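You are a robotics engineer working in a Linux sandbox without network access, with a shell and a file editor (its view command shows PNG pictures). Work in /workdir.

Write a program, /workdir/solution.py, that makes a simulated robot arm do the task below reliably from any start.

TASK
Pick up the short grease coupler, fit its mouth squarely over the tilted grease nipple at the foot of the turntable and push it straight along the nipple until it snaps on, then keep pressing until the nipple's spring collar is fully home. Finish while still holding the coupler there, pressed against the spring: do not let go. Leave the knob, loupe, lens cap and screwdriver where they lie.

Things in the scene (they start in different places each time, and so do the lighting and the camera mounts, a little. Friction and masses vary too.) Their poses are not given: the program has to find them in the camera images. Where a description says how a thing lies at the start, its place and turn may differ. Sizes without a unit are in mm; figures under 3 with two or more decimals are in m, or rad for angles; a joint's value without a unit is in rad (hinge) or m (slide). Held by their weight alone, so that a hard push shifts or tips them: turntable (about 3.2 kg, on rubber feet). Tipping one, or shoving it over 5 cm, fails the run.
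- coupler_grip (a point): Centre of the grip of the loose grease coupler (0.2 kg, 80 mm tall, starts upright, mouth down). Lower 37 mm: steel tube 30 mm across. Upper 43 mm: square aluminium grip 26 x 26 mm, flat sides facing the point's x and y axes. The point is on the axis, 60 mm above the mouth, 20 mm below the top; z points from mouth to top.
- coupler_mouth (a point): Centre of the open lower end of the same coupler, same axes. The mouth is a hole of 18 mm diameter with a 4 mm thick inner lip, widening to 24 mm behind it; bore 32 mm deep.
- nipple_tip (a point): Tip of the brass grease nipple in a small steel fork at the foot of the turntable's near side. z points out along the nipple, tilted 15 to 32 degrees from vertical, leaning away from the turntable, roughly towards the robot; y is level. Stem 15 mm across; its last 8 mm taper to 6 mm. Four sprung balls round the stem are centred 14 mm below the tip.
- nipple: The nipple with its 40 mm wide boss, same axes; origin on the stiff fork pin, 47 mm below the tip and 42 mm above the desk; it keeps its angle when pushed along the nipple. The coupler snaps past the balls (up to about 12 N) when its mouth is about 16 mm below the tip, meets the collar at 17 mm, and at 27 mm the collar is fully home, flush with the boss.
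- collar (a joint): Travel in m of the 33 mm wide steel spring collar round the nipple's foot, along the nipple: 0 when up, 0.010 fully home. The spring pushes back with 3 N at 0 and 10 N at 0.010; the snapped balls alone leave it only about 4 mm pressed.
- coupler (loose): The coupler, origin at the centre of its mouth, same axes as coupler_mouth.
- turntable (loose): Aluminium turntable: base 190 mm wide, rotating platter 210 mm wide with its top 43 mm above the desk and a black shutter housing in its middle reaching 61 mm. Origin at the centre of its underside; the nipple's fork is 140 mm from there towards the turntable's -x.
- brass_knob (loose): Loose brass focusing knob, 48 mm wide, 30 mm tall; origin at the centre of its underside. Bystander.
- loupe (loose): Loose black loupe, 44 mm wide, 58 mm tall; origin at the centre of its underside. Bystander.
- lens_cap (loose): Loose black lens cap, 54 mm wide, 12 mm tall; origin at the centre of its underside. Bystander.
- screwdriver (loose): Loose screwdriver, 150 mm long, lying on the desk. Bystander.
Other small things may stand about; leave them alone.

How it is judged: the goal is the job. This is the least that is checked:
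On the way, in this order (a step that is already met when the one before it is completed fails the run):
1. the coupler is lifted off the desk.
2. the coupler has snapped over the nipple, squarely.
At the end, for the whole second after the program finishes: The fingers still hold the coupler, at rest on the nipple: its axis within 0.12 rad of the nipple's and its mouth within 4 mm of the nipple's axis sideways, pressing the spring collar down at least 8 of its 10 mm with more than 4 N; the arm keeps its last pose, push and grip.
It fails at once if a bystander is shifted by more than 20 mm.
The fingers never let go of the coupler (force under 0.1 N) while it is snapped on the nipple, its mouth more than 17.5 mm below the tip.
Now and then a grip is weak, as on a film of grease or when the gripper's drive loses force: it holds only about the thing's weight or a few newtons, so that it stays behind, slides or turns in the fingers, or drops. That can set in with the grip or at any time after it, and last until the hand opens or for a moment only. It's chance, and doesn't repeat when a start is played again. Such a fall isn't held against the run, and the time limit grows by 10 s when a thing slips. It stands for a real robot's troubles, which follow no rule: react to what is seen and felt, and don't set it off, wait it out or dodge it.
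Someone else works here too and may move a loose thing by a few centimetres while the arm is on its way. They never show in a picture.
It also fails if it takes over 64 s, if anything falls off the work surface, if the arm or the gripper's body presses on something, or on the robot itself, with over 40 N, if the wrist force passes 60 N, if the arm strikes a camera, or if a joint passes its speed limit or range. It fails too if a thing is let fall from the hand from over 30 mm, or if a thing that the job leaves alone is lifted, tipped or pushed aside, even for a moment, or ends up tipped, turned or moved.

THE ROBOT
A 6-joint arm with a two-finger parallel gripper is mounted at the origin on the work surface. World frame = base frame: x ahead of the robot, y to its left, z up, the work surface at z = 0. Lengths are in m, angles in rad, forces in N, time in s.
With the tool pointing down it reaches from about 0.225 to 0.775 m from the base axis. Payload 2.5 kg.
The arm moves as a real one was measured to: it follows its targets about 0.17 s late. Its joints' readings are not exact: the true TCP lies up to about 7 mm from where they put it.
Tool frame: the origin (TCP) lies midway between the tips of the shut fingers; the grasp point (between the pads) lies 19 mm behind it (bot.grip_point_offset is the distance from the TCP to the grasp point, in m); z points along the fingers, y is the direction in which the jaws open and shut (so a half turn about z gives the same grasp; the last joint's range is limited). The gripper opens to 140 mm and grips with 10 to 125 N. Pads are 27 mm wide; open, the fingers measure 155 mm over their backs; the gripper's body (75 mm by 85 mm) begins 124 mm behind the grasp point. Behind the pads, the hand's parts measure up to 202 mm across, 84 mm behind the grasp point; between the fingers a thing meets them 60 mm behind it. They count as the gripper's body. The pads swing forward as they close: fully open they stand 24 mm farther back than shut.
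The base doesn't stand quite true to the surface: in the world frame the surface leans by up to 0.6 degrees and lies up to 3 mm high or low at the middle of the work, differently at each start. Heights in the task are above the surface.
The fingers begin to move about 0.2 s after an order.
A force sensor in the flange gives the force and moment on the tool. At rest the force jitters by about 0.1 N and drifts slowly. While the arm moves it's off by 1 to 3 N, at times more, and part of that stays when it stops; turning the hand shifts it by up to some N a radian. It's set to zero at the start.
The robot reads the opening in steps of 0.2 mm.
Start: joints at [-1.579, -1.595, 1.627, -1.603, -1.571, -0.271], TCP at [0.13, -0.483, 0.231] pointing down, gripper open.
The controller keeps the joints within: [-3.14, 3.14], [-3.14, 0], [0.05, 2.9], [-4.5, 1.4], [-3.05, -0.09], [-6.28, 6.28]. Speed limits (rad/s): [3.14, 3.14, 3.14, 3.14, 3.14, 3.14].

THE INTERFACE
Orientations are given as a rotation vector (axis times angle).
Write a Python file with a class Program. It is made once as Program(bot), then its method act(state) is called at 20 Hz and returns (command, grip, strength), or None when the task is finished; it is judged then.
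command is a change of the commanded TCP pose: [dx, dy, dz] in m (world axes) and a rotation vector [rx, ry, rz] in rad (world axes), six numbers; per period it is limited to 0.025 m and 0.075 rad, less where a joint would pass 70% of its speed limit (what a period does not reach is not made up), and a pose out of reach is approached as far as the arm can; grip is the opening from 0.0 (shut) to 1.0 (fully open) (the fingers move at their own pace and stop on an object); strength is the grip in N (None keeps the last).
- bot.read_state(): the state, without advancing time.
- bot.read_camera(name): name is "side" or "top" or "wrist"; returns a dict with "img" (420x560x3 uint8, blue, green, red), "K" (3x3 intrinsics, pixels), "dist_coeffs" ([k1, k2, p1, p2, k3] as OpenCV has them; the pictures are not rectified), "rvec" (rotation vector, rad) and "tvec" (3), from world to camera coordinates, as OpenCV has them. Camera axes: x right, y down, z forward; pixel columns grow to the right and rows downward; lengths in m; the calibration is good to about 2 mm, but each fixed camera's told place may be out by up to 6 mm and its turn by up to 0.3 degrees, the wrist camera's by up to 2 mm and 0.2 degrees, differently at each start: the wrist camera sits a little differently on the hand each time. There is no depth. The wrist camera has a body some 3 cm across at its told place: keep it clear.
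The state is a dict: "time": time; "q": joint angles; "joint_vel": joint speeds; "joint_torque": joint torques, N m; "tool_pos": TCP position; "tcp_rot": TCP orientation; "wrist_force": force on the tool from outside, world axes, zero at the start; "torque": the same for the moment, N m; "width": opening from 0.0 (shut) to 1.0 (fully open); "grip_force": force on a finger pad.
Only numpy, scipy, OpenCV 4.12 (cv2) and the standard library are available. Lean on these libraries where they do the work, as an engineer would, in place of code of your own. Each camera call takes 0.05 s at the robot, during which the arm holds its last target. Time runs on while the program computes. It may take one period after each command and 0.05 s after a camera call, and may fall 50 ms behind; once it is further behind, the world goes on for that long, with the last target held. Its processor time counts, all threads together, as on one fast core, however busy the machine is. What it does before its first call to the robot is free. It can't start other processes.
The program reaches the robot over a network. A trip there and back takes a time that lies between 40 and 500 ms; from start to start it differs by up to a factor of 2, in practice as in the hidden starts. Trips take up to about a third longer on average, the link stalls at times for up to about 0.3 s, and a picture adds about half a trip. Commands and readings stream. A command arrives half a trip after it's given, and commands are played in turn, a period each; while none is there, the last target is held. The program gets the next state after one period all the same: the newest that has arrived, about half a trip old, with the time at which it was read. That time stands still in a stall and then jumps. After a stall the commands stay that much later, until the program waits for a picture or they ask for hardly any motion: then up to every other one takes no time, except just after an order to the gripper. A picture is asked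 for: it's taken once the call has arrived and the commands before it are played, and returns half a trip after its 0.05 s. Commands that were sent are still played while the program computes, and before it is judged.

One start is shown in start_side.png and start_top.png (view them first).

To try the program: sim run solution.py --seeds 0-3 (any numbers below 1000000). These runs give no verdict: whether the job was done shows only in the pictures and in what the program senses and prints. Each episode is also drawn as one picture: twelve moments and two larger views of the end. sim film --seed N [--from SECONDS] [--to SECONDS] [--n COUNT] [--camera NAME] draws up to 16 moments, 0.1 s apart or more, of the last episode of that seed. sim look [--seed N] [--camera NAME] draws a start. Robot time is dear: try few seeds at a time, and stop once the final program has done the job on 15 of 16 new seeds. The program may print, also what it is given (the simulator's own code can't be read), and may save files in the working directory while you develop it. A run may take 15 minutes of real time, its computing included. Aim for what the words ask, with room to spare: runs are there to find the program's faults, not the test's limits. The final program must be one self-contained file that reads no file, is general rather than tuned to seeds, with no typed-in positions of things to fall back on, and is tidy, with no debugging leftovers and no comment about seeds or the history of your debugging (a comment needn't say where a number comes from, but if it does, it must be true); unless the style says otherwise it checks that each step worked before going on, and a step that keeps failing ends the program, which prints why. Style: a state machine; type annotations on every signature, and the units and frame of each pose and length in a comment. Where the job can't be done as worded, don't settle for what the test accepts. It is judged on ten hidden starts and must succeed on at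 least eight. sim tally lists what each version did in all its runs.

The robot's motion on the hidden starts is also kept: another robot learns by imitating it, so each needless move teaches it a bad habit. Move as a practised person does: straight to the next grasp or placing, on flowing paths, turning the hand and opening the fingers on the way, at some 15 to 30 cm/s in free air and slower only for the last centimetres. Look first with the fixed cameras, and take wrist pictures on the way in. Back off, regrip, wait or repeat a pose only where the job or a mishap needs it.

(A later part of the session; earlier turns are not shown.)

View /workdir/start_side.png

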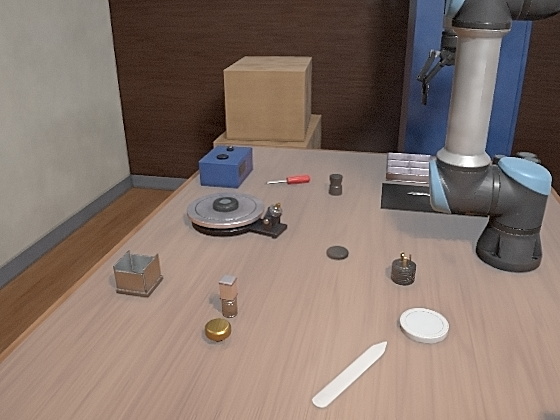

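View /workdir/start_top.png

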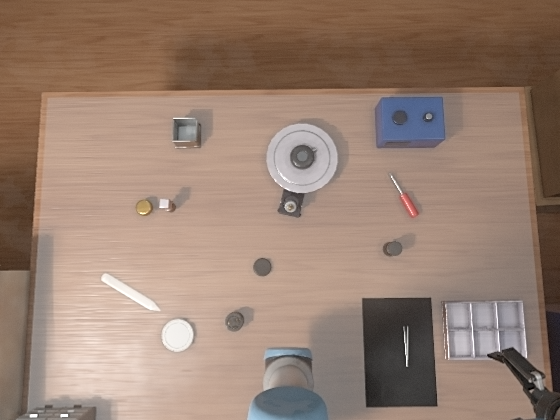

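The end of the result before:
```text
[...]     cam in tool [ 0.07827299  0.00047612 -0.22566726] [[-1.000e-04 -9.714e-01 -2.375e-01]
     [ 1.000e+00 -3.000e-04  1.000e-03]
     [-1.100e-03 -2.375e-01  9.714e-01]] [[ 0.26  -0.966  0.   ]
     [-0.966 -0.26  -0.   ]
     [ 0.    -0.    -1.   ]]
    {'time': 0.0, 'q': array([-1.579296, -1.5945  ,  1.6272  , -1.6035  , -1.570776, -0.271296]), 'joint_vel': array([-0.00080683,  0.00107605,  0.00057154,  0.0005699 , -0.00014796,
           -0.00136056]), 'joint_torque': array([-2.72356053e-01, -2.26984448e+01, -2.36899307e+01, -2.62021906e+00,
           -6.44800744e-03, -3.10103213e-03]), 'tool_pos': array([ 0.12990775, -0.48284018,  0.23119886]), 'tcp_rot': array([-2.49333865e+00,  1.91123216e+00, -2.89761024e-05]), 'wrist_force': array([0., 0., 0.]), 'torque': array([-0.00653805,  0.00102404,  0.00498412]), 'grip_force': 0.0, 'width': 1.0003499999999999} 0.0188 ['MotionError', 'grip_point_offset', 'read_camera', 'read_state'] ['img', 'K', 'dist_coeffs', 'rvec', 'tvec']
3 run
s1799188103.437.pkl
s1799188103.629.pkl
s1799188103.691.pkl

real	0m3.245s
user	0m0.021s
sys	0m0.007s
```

```bash
cd /workdir; cat > dev/cm.py <<'E'
import numpy as np, cv2, pickle, glob
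from scipy.spatial.transform import Rotation as R
def back(c,uv,z):
    Rc=R.from_rotvec(np.ravel(c['rvec'])).as_matrix();C=-Rc.T@np.ravel(c['tvec'])
    p=cv2.undistortPoints(np.array([[uv]],float),np.array(c['K']),np.array(c['dist_coeffs'])).ravel()
    d=Rc.T@np.r_[p,1];return C+d*(z-C[2])/d[2]
E
python3 -c "
from dev.cm import *
F=sorted(glob.glob('data/s*.pkl'))
o=[]
for f in F:
    d=pickle.load(open(f,'rb'));print(f,back(d['top'],(276.7,210.3),1.23))
    o.append(np.hstack([cv2.resize(d['top']['img'][120:270,100:400],None,fx=3,fy=3,interpolation=cv2.INTER_CUBIC),cv2.resize(d['side']['img'][180:330,100:400],None,fx=3,fy=3,interpolation=cv2.INTER_CUBIC)]))
cv2.imwrite('m.png',np.vstack(o))
"
```

View /workdir/m.png

```text
data/s1799188103.437.pkl [0.38869893 0.02153764 1.23      ]
data/s1799188103.629.pkl [0.38614542 0.03317053 1.23      ]
data/s1799188103.691.pkl [0.38659765 0.02556677 1.23      ]
```

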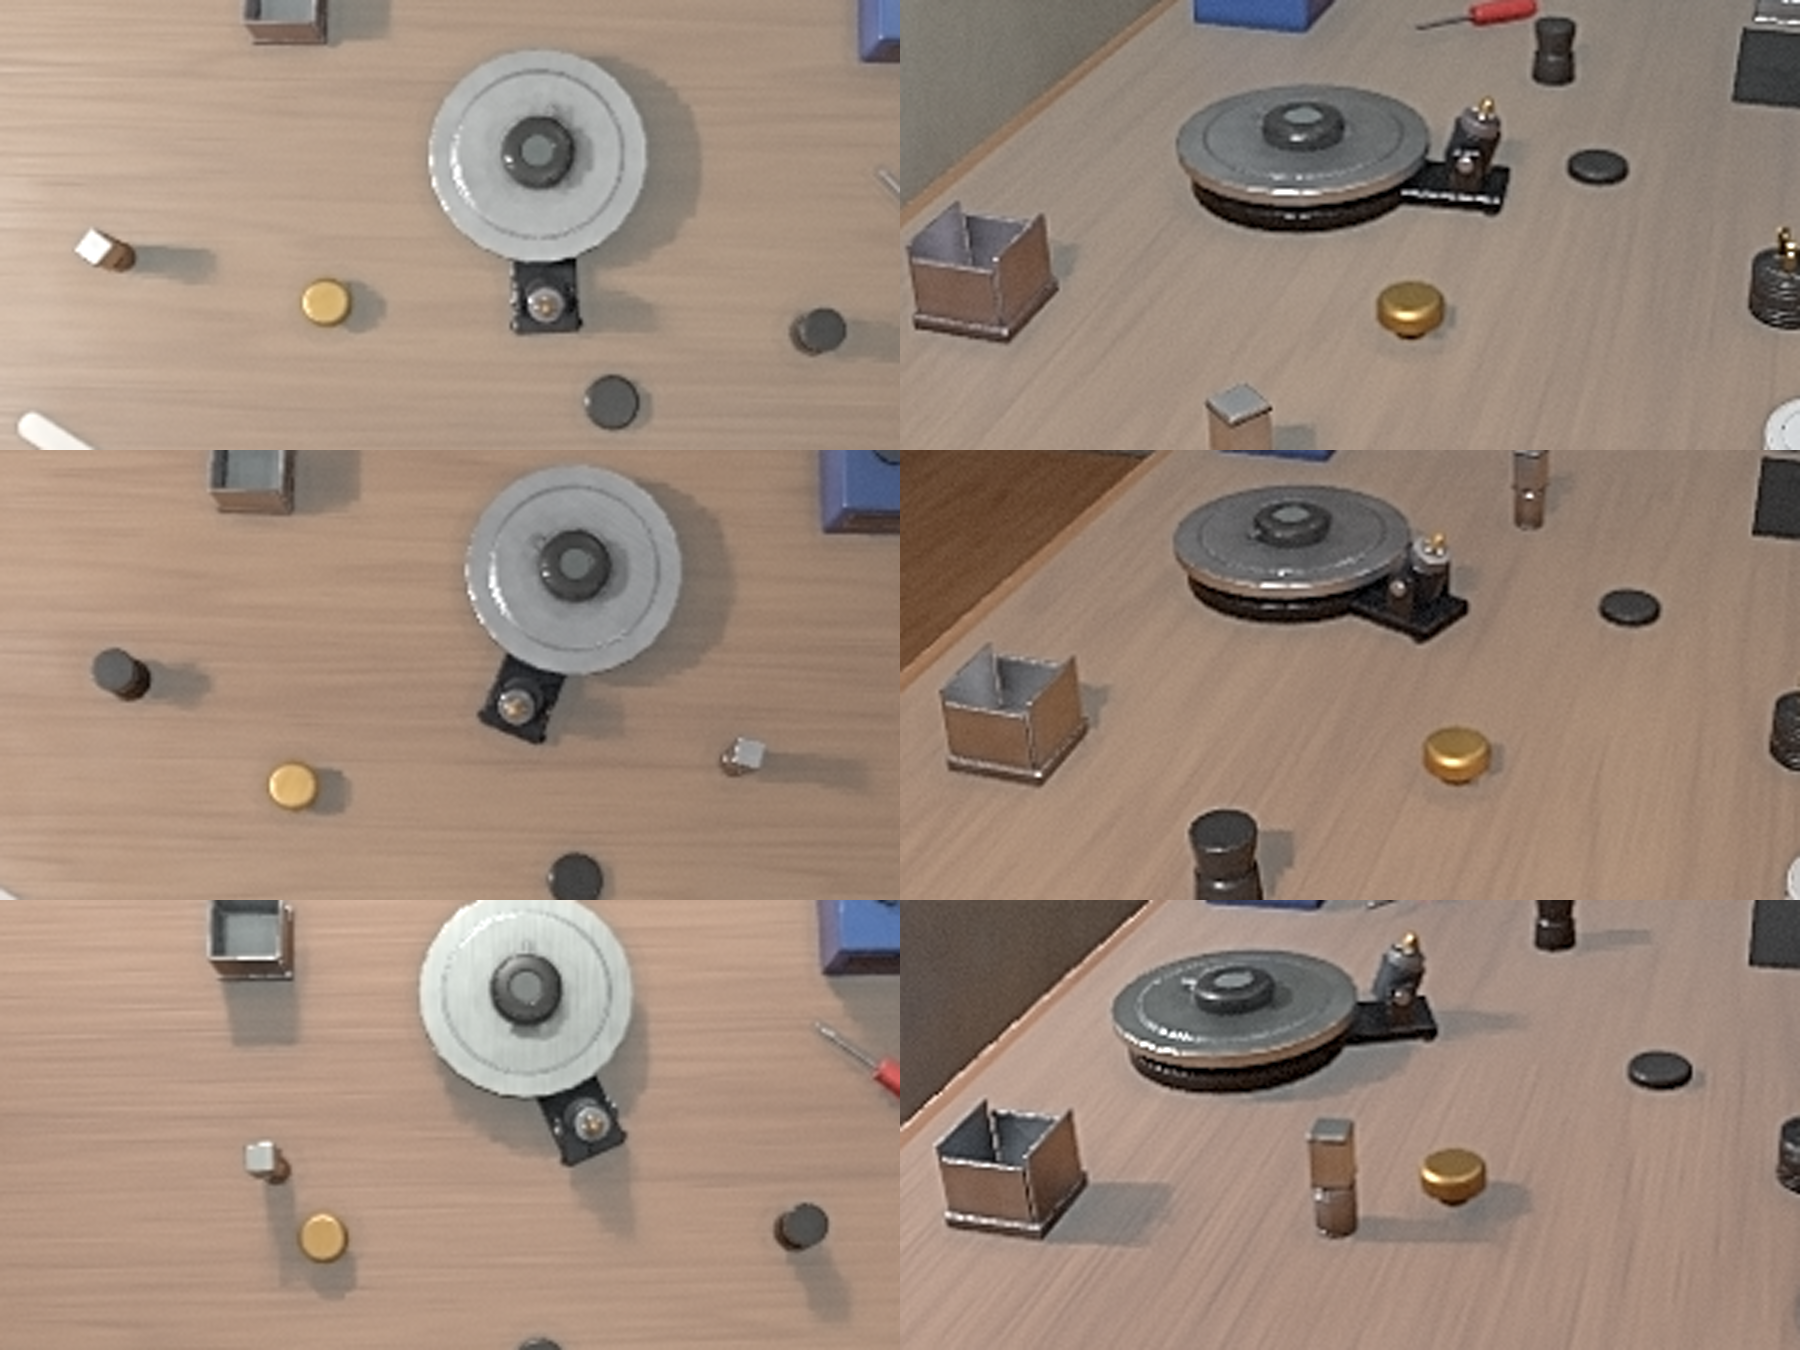

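```bash
cd /workdir; cat > dev/probe1.py <<'E'
import numpy as np, pickle, time, os, cv2
from scipy.spatial.transform import Rotation as R
def back(c,uv,z):
    Rc=R.from_rotvec(np.ravel(c['rvec'])).as_matrix();C=-Rc.T@np.ravel(c['tvec'])
    p=cv2.undistortPoints(np.array([[uv]],float),np.array(c['K']),np.array(c['dist_coeffs'])).ravel()
    d=Rc.T@np.r_[p,1];return C+d*(z-C[2])/d[2]
def down(yaw,tilt=0): return R.from_euler('z',yaw)*R.from_euler('y',-tilt)*R.from_euler('x',np.pi)
class Program:
    def __init__(s,bot):
        s.bot=bot;s.g=s.run();s.grip=1.;s.log=[];s.pics=[]
    def move(s,p,r,v=.25):
        p0,r0=s.p.copy(),s.r;rv=(r*r0.inv()).as_rotvec()
        n=int(max(np.linalg.norm(p-p0)/v,np.linalg.norm(rv)/.8,.4)*20)
        for i in range(1,n+1):
            u=i/n;u=u*u*(3-2*u)
            pn=p0+u*(p-p0);rn=R.from_rotvec(u*rv)*r0
            c=np.r_[pn-s.p,(rn*s.r.inv()).as_rotvec()];s.p,s.r=pn,rn
            yield c
    def wait(s,n):
        for i in range(n): yield np.zeros(6)
    def pic(s,n='wrist'):
        c=s.bot.read_camera(n);c['state']=s.bot.read_state();c['cmd']=(s.p.copy(),s.r.as_rotvec());c['name']=n;s.pics.append(c);return c
    def run(s):
        s.p=np.array(s.st['tool_pos']);s.r=R.from_rotvec(s.st['tcp_rot'])
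        t=s.pic('top');s.pic('side')
        f=lambda u,v,z:back(t,(100+(u+.5)/3-.5,120+(v+.5)/3-.5),z)
        cp=f(749,752-450,.08);tc=f(574,563-450,.061);n=f(515,709-450,.085)
        yaw=np.arctan2(*(tc-n)[1::-1]);print(cp,tc,n,yaw)
        yield from s.move(cp+[-.02,0,.12],down(-.2));s.pic();yield from s.wait(8);s.pic()
        s.grip=.5
        yield from s.move(cp+[0,0,.03],down(-.2));s.pic();yield from s.wait(8);s.pic()
        yield from s.move(cp+[0,0,.06],down(-.2))
        e=np.array([np.cos(yaw),np.sin(yaw),0]);l=np.array([-e[1],e[0],0])
        for off,r in [(0*e,down(yaw)),(-.03*e,down(yaw,.4)),(-.03*e,down(yaw,.9)),(0*e,down(yaw+1.57)),(.0*e,down(yaw+1.57,-.6))]:
            yield from s.move(n+off+[0,0,.03],r);yield from s.wait(8);s.pic()
        yield from s.move(cp+[0,0,.06],down(-.2))
        yield from s.move(cp+[0,0,-.039],down(-.2),.1);s.grip=0
        yield from s.wait(25);s.pic()
        yield from s.move(cp+[0,0,.1],down(-.2));yield from s.wait(8);s.pic()
        yield from s.move(n-.05*e+[0,0,.09],down(yaw,.2));yield from s.wait(8);s.pic()
        yield from s.move(n-.06*e+[0,0,.05],down(yaw,.4));yield from s.wait(8);s.pic();s.pic('side');s.pic('top')
        pickle.dump((s.pics,s.log),open('data/p1.pkl','wb'))
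    def act(s,st):
        s.st=st
        c=next(s.g,None)
        s.log.append((st,s.p.copy()))
        return None if c is None else (c,s.grip,60)
E
time sim run dev/probe1.py --seeds 2; python3 -c "
from dev.cm import *
P,L=pickle.load(open('data/p1.pkl','rb'))
I=[p['img'] for p in P[2:]];print(len(I))
cv2.imwrite('m.png',np.vstack([np.hstack(I[i:i+3]) for i in (0,3,6)]))
cv2.imwrite('m2.png',np.vstack([np.hstack(I[i:i+3]) for i in (9,12)]))
for c in P[2:-2]:
    Rc=R.from_rotvec(np.ravel(c['rvec'])).as_matrix();C=-Rc.T@np.ravel(c['tvec']);st=c['state']
    print(R.from_rotvec(st['tcp_rot']).inv().apply(C-st['tool_pos']).round(4),(st['tool_pos']-c['cmd'][0]).round(4),st['width'],st['grip_force'],st['wrist_force'].round(2))
"
```

View /workdir/m.png

View /workdir/m2.png

```text
seed 2: ran (24.87 s)
  peaks (forces smoothed over 0.04 s; joint_speed as a share of its limit): {'wrist_N': 6.18, 'joint_speed': 0.67}; upsets: ['coupler was moved 19 mm at 4.0 s']
  printed:
    [ 0.52793459 -0.18941232  0.08      ] [ 0.70992726 -0.02658792  0.061     ] [0.56361736 0.02776544 0.085     ] -0.35569402971064434
seed 2 drawn, picture: /workdir/pics/film_4_2.png
1 run
15
[ 0.072   0.0099 -0.2263] [-0.0017 -0.0013  0.0001] 1.0003499999999999 0.0 [-0.18  1.55 -0.49]
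[ 0.0783  0.0005 -0.2257] [-0. -0.  0.] 1.0003499999999999 0.0 [-0.14  1.37 -0.12]
[ 0.0734  0.0017 -0.2507] [-0.0016  0.0001  0.0061] 0.4995642857142857 0.0 [-0.26  1.19 -0.96]
[ 0.0783  0.0005 -0.2257] [-0.  0.  0.] 0.4995642857142857 0.0 [-0.36  1.59  0.54]
[ 0.0783  0.0006 -0.2257] [-0. -0.  0.] 0.4995642857142857 0.0 [ 0.06  1.32 -0.01]
[ 0.0785  0.0004 -0.2256] [ 0. -0.  0.] 0.4995642857142857 0.0 [-0.28  1.25  0.42]
[ 0.0784  0.0004 -0.2255] [ 0.0003 -0.     -0.0003] 0.4995642857142857 0.0 [-0.63  1.41  0.91]
[ 0.0783  0.0005 -0.2257] [ 0.0003 -0.     -0.0002] 0.4995642857142857 0.0 [-2.32  1.47  0.14]
[ 0.0781  0.0005 -0.2257] [ 0.0003 -0.     -0.0003] 0.4995642857142857 0.0 [-1.9   1.96 -0.92]
[ 0.0783  0.0005 -0.2257] [ 0.0006 -0.0001  0.0001] 0.17344285714285715 58.73504294520899 [-0.2   1.87  4.58]
[ 0.0783  0.0005 -0.2254] [ 0.0002  0.     -0.0005] 0.17344285714285715 58.118489981861785 [-0.02  1.77 -2.75]
[ 0.0784  0.0006 -0.2257] [ 0.0001 -0.     -0.0005] 0.17344285714285715 58.175961475506085 [ 0.01  1.11 -2.39]
[ 0.0785  0.0005 -0.2257] [ 0.0001  0.     -0.0005] 0.17344285714285715 58.19768795153901 [-0.25  0.72 -1.77]

real	0m24.155s
user	0m0.028s
sys	0m0.000s
```

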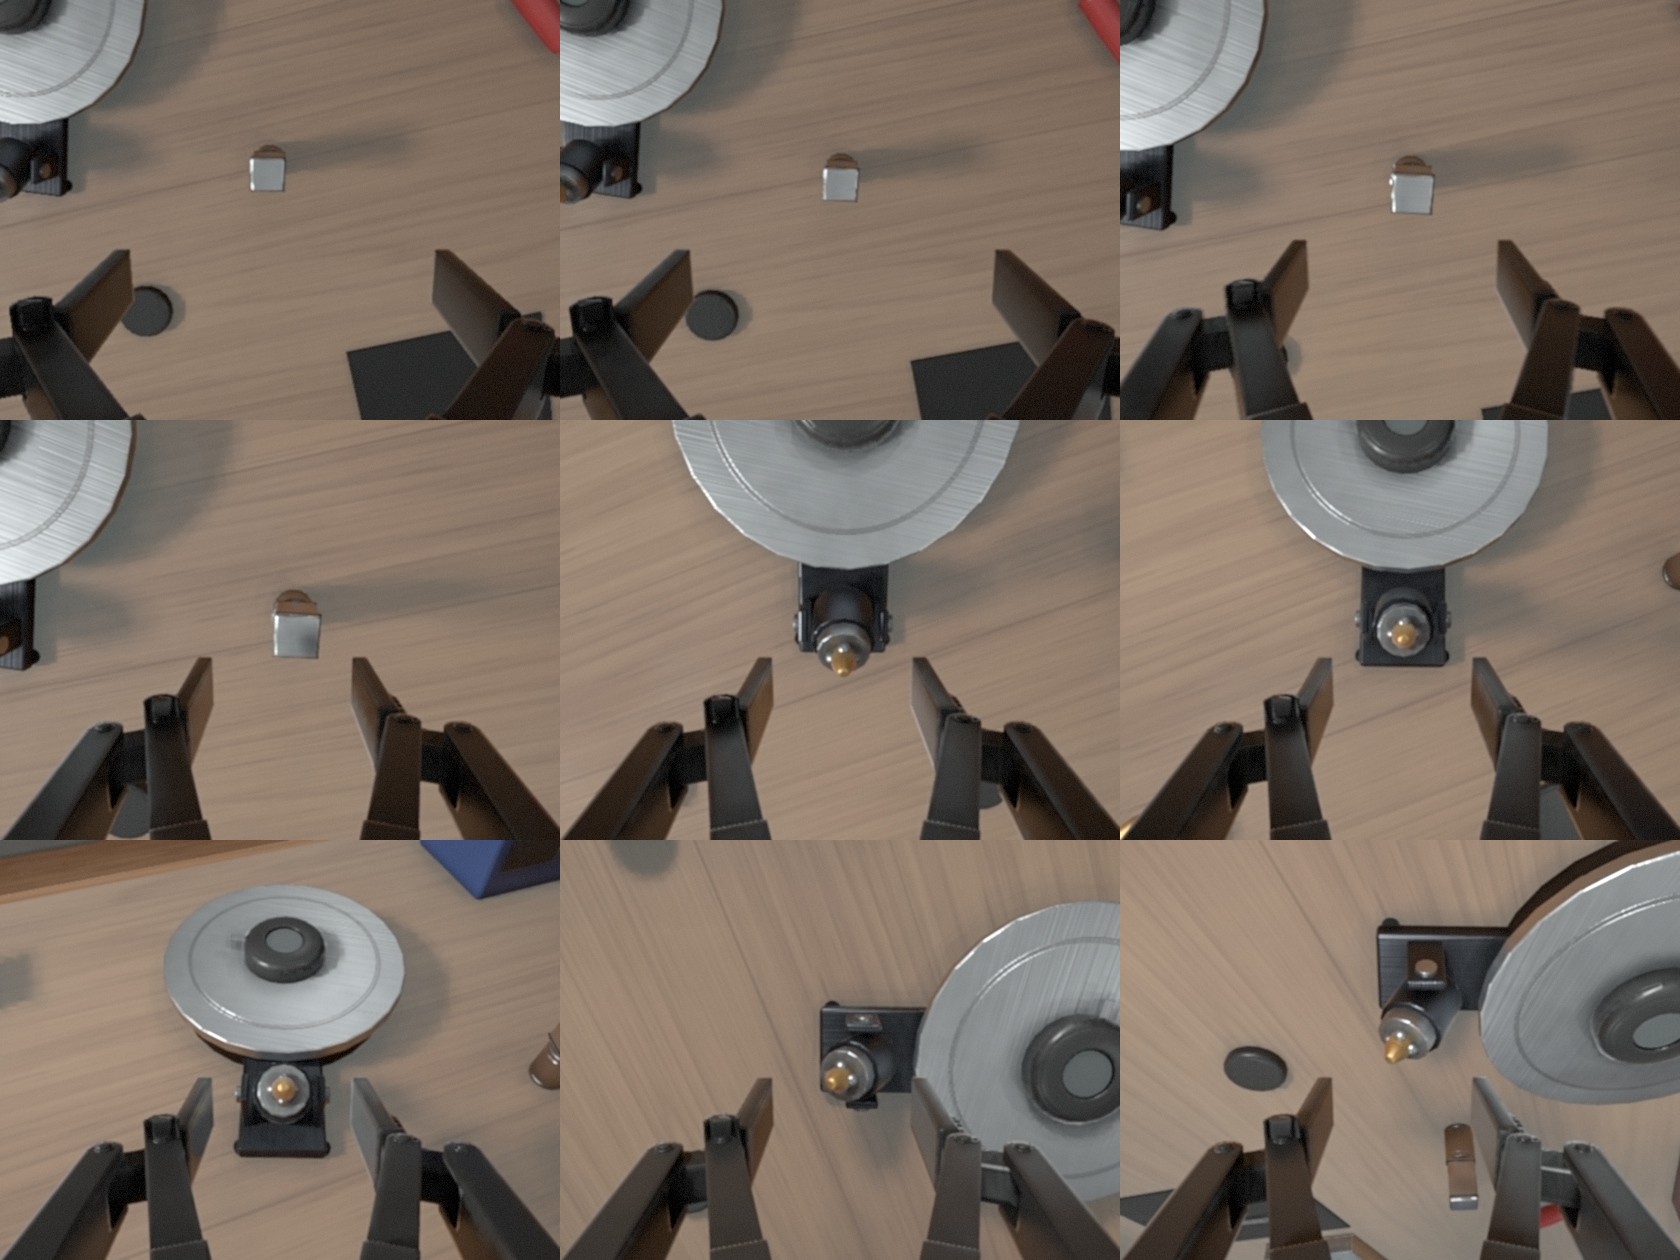

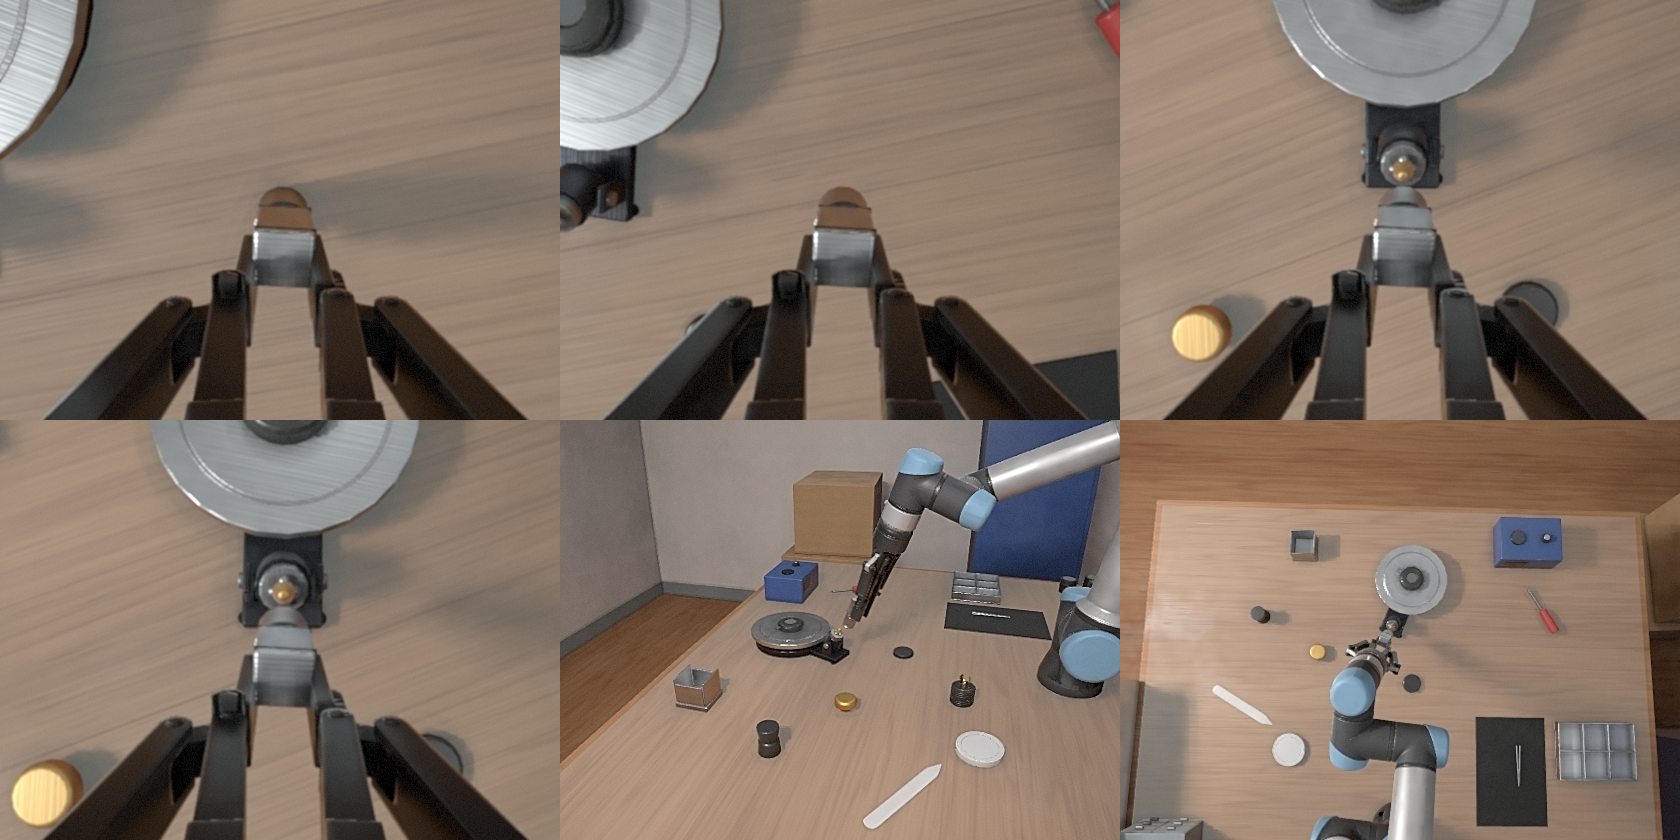

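```bash
cd /workdir; python3 -c "
from dev.cm import *
P,L=pickle.load(open('data/p1.pkl','rb'))
I=[p['img'] for p in P[2:]]
def z(i,u,v): return cv2.resize((255*(I[i][v-70:v+70,u-70:u+70]/255)**.7).astype('u1'),None,fx=4,fy=4,interpolation=cv2.INTER_CUBIC)
Z=[z(4,283,210),z(5,283,195),z(6,283,255),z(7,305,215),z(8,305,150),z(11,283,150),z(12,283,170),z(10,283,235),z(3,295,210)]
cv2.imwrite('m.png',np.vstack([np.hstack(Z[i:i+3]) for i in (0,3,6)]))
for st,p in L[35:75]: print(round(st['time'],2),st['tool_pos'].round(4),p.round(4),st['wrist_force'].round(1))
"
```

View /workdir/m.png

```text
2.36 [ 0.439  -0.2442  0.2059] [ 0.5049 -0.1918  0.2003] [ 0.   1.7 -0.2]
2.41 [ 0.4502 -0.2353  0.205 ] [ 0.5072 -0.19    0.2001] [-0.5  2.  -0. ]
2.46 [ 0.4606 -0.2271  0.2041] [ 0.5079 -0.1894  0.2   ] [-0.1  0.9 -0.5]
2.51 [ 0.4702 -0.2195  0.2033] [ 0.5079 -0.1894  0.2   ] [0.6 1.6 0.2]
2.92 [ 0.507  -0.1901  0.2   ] [ 0.5079 -0.1894  0.2   ] [-0.4  1.8 -0.4]
2.98 [ 0.5074 -0.1898  0.2   ] [ 0.5079 -0.1894  0.2   ] [-0.2  1.3 -0. ]
3.02 [ 0.5076 -0.1896  0.2   ] [ 0.5079 -0.1894  0.2   ] [-0.1  1.  -0.5]
3.08 [ 0.5078 -0.1895  0.2   ] [ 0.5079 -0.1894  0.2   ] [-0.3  1.  -0.1]
3.12 [ 0.5079 -0.1895  0.2   ] [ 0.5079 -0.1894  0.2   ] [-0.4  1.2 -0.3]
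3.17 [ 0.5079 -0.1894  0.2   ] [ 0.5079 -0.1894  0.2   ] [-0.3  1.2 -0.1]
3.23 [ 0.5079 -0.1894  0.2   ] [ 0.5079 -0.1894  0.2   ] [-0.4  0.9 -0.1]
3.27 [ 0.5079 -0.1894  0.2   ] [ 0.5088 -0.1894  0.1961] [-0.4  1.  -0.3]
3.68 [ 0.5079 -0.1894  0.2   ] [ 0.5111 -0.1894  0.1859] [-0.4  0.8  0.1]
3.73 [ 0.5079 -0.1894  0.2   ] [ 0.5143 -0.1894  0.1715] [-0.2  1.   0.1]
3.78 [ 0.5079 -0.1894  0.2   ] [ 0.5179 -0.1894  0.155 ] [-0.3  1.1 -0.2]
3.83 [ 0.5079 -0.1894  0.2   ] [ 0.5216 -0.1894  0.1385] [-0.2  1.1 -0.2]
3.88 [ 0.5079 -0.1894  0.2   ] [ 0.5248 -0.1894  0.1241] [-0.4  1.1  0.2]
3.93 [ 0.5081 -0.1895  0.1996] [ 0.5271 -0.1894  0.1139] [-0.3  1.2  0.8]
3.98 [ 0.5088 -0.1896  0.1974] [ 0.5279 -0.1894  0.11  ] [-0.3  1.7  1.9]
4.03 [ 0.5103 -0.1897  0.192 ] [ 0.5279 -0.1894  0.11  ] [0.2 1.1 1.8]
4.44 [ 0.527  -0.1893  0.1133] [ 0.5279 -0.1894  0.11  ] [ 0.1  1.6 -0.7]
4.49 [ 0.5274 -0.1894  0.1118] [ 0.5279 -0.1894  0.11  ] [-0.1  2.  -0. ]
4.54 [ 0.5276 -0.1894  0.111 ] [ 0.5279 -0.1894  0.11  ] [-0.2  1.   0.1]
4.59 [ 0.5277 -0.1894  0.1105] [ 0.5279 -0.1894  0.11  ] [-0.3  1.5  0.2]
4.64 [ 0.5278 -0.1894  0.1103] [ 0.5279 -0.1894  0.11  ] [-0.1  1.5  0.7]
4.69 [ 0.5279 -0.1894  0.1102] [ 0.5279 -0.1894  0.11  ] [0.1 1.4 0.6]
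4.74 [ 0.5279 -0.1894  0.1101] [ 0.5279 -0.1894  0.11  ] [-0.2  1.4  0.2]
4.79 [ 0.5279 -0.1894  0.1101] [ 0.5279 -0.1894  0.1113] [-0.   1.6  0.5]
5.21 [ 0.5279 -0.1894  0.11  ] [ 0.5279 -0.1894  0.1147] [-0.1  1.3  0.7]
5.26 [ 0.5279 -0.1894  0.11  ] [ 0.5279 -0.1894  0.1195] [0.1 1.5 0.3]
5.31 [ 0.5279 -0.1894  0.11  ] [ 0.5279 -0.1894  0.125 ] [0.  1.7 0.5]
5.36 [ 0.5279 -0.1894  0.11  ] [ 0.5279 -0.1894  0.1305] [0.1 1.4 0.4]
5.41 [ 0.5279 -0.1894  0.11  ] [ 0.5279 -0.1894  0.1353] [0.1 1.7 0.4]
5.46 [ 0.5279 -0.1894  0.1102] [ 0.5279 -0.1894  0.1387] [ 0.2  1.6 -0.1]
5.51 [ 0.5278 -0.1894  0.1109] [ 0.5279 -0.1894  0.14  ] [-0.6  1.3 -0.3]
5.56 [ 0.5278 -0.1893  0.1127] [ 0.5283 -0.1872  0.1398] [-0.6  1.8 -0.4]
5.61 [ 0.5278 -0.1893  0.1157] [ 0.5293 -0.1811  0.139 ] [-0.1  1.5 -0.8]
5.66 [ 0.5278 -0.1894  0.1197] [ 0.5309 -0.1715  0.1379] [-0.1  1.3 -0.9]
5.71 [ 0.5279 -0.1894  0.1243] [ 0.5329 -0.159   0.1365] [ 0.5  1.  -0. ]
5.76 [ 0.528  -0.1895  0.1289] [ 0.5354 -0.1441  0.1348] [0.2 1.2 0.3]
```

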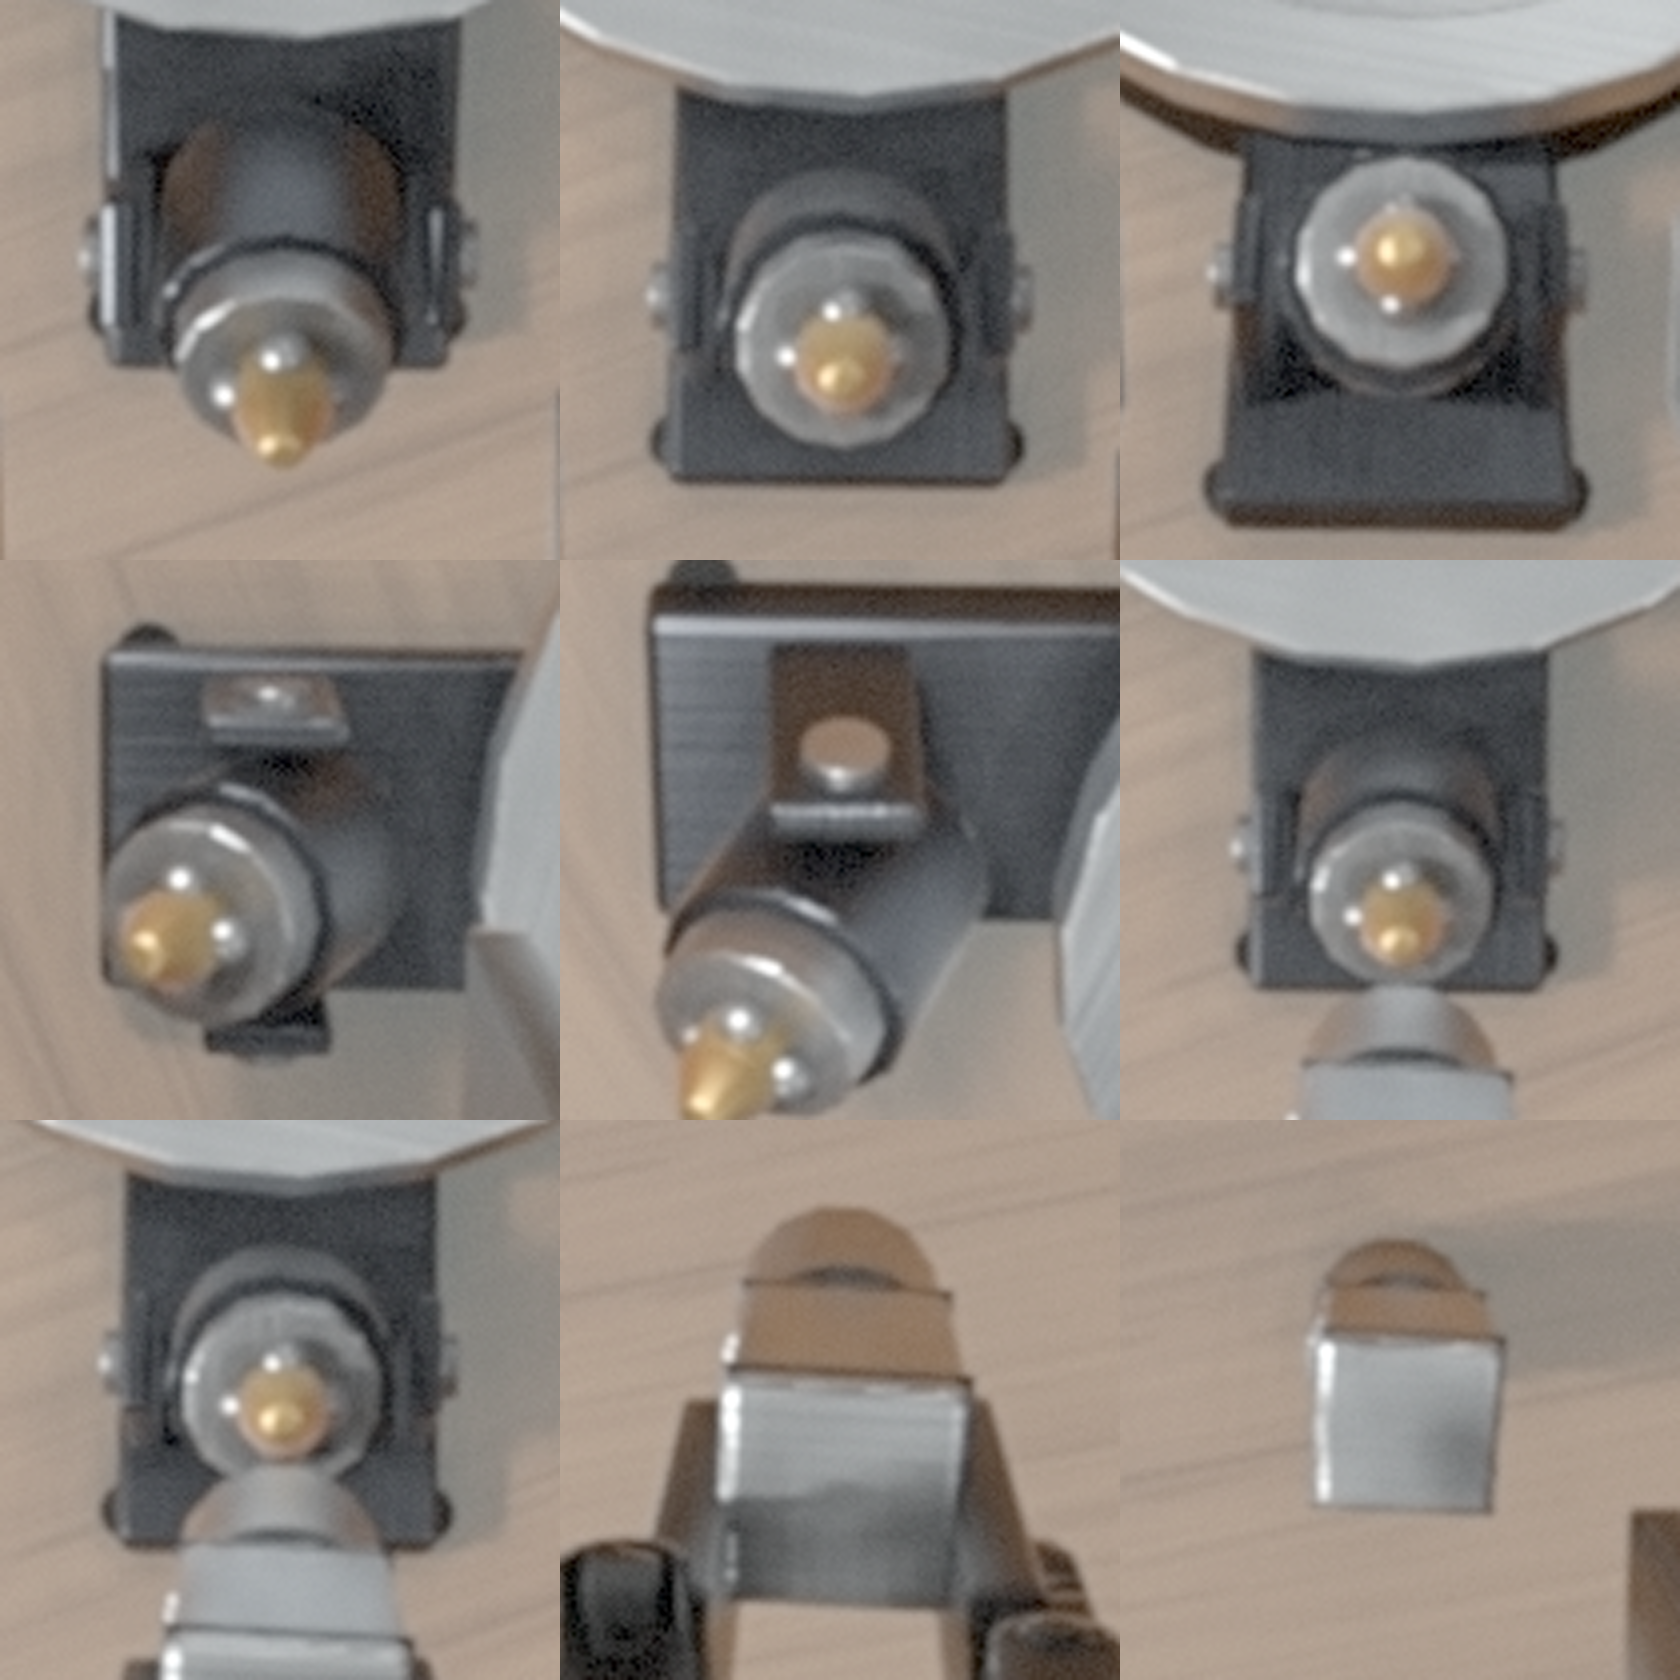

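```bash
cd /workdir; cat > dev/t1.py <<'E'
from cm import *
P,L=pickle.load(open('data/p1.pkl','rb'))
W=P[2:]
def ray(c,uv):
    a=back(c,uv,0);b=back(c,uv,.1);return a,(b-a)/np.linalg.norm(b-a)
cs={0:(4,283,210),1:(5,283,195),2:(6,283,255),3:(7,305,215),4:(8,305,150),5:(11,283,150),6:(12,283,170)}
def tri(*pts):
    A=0;b=0;rs=[]
    for X,Y in pts:
        k=X//560+3*(Y//560);i,u,v=cs[k]
        a,d=ray(W[i],(u-70+(X%560+.5)/4-.5,v-70+(Y%560+.5)/4-.5));M=np.eye(3)-np.outer(d,d);A=A+M;b=b+M@a;rs.append((M,a))
    p=np.linalg.solve(A,b);return p,[round(1e3*np.linalg.norm(M@(p-a)),1) for M,a in rs]
pl=tri((82,258),(648,296),(1208,272),(268,693),(845,742),(100,1362));pr=tri((480,258),(1032,296),(1587,272),(458,1362))
o=(pl[0]+pr[0])/2;y=pl[0]-pr[0];print(pl,pr,o,np.linalg.norm(y));y/=np.linalg.norm(y);x=np.cross(y,[0,0,1]);M=np.array([x,y,[0,0,1]])
for n,t in dict(cl=tri((106,367),(668,482),(1224,505),(104,660),(652,625),(118,1548)),cr=tri((450,367),(1012,482),(1572,505),(104,988),(660,915),(442,1548)),tip=tri((282,452),(841,382),(1402,248),(140,945),(283,1422))).items():
    print(n,(M@(t[0]-o)*1e3).round(1),t[1])
S=[pickle.load(open(f,'rb')) for f in sorted(glob.glob('data/s*.pkl'))]
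out=[]
for im in [W[7]['img'],W[11]['img'],cv2.imread('pics/look_8.png')]:
    f=cv2.GaussianBlur(im.astype('f4'),(0,0),.7);b,g,r=cv2.split(f);s=b+g+r+30
    out.append(np.hstack([np.clip(60+1200*(r-b)/s,0,255),np.clip(60+1500*(g-b)/s,0,255),b]))
cv2.imwrite('m.png',np.vstack(out))
E
python3 dev/t1.py
```

View /workdir/m.png

```text
(array([0.58567881, 0.05062323, 0.04718782]), [np.float64(2.6), np.float64(1.7), np.float64(1.7), np.float64(4.0), np.float64(3.6), np.float64(1.4)]) (array([ 0.5611431 , -0.00948583,  0.04859198]), [np.float64(0.5), np.float64(0.1), np.float64(0.5), np.float64(0.4)]) [0.57341096 0.0205687  0.0478899 ] 0.06493898534358948
cl [-28.6  31.  -32.6] [np.float64(2.1), np.float64(2.1), np.float64(1.6), np.float64(4.2), np.float64(3.9), np.float64(2.4)]
cr [-26.9 -32.2 -33.5] [np.float64(2.1), np.float64(1.8), np.float64(1.8), np.float64(3.5), np.float64(3.2), np.float64(2.0)]
tip [-19.7  -1.3  38.7] [np.float64(1.8), np.float64(1.1), np.float64(0.5), np.float64(3.6), np.float64(0.5)]
[ WARN:0@0.310] global loadsave.cpp:1063 imwrite_ Unsupported depth image for selected encoder is fallbacked to CV_8U.
```

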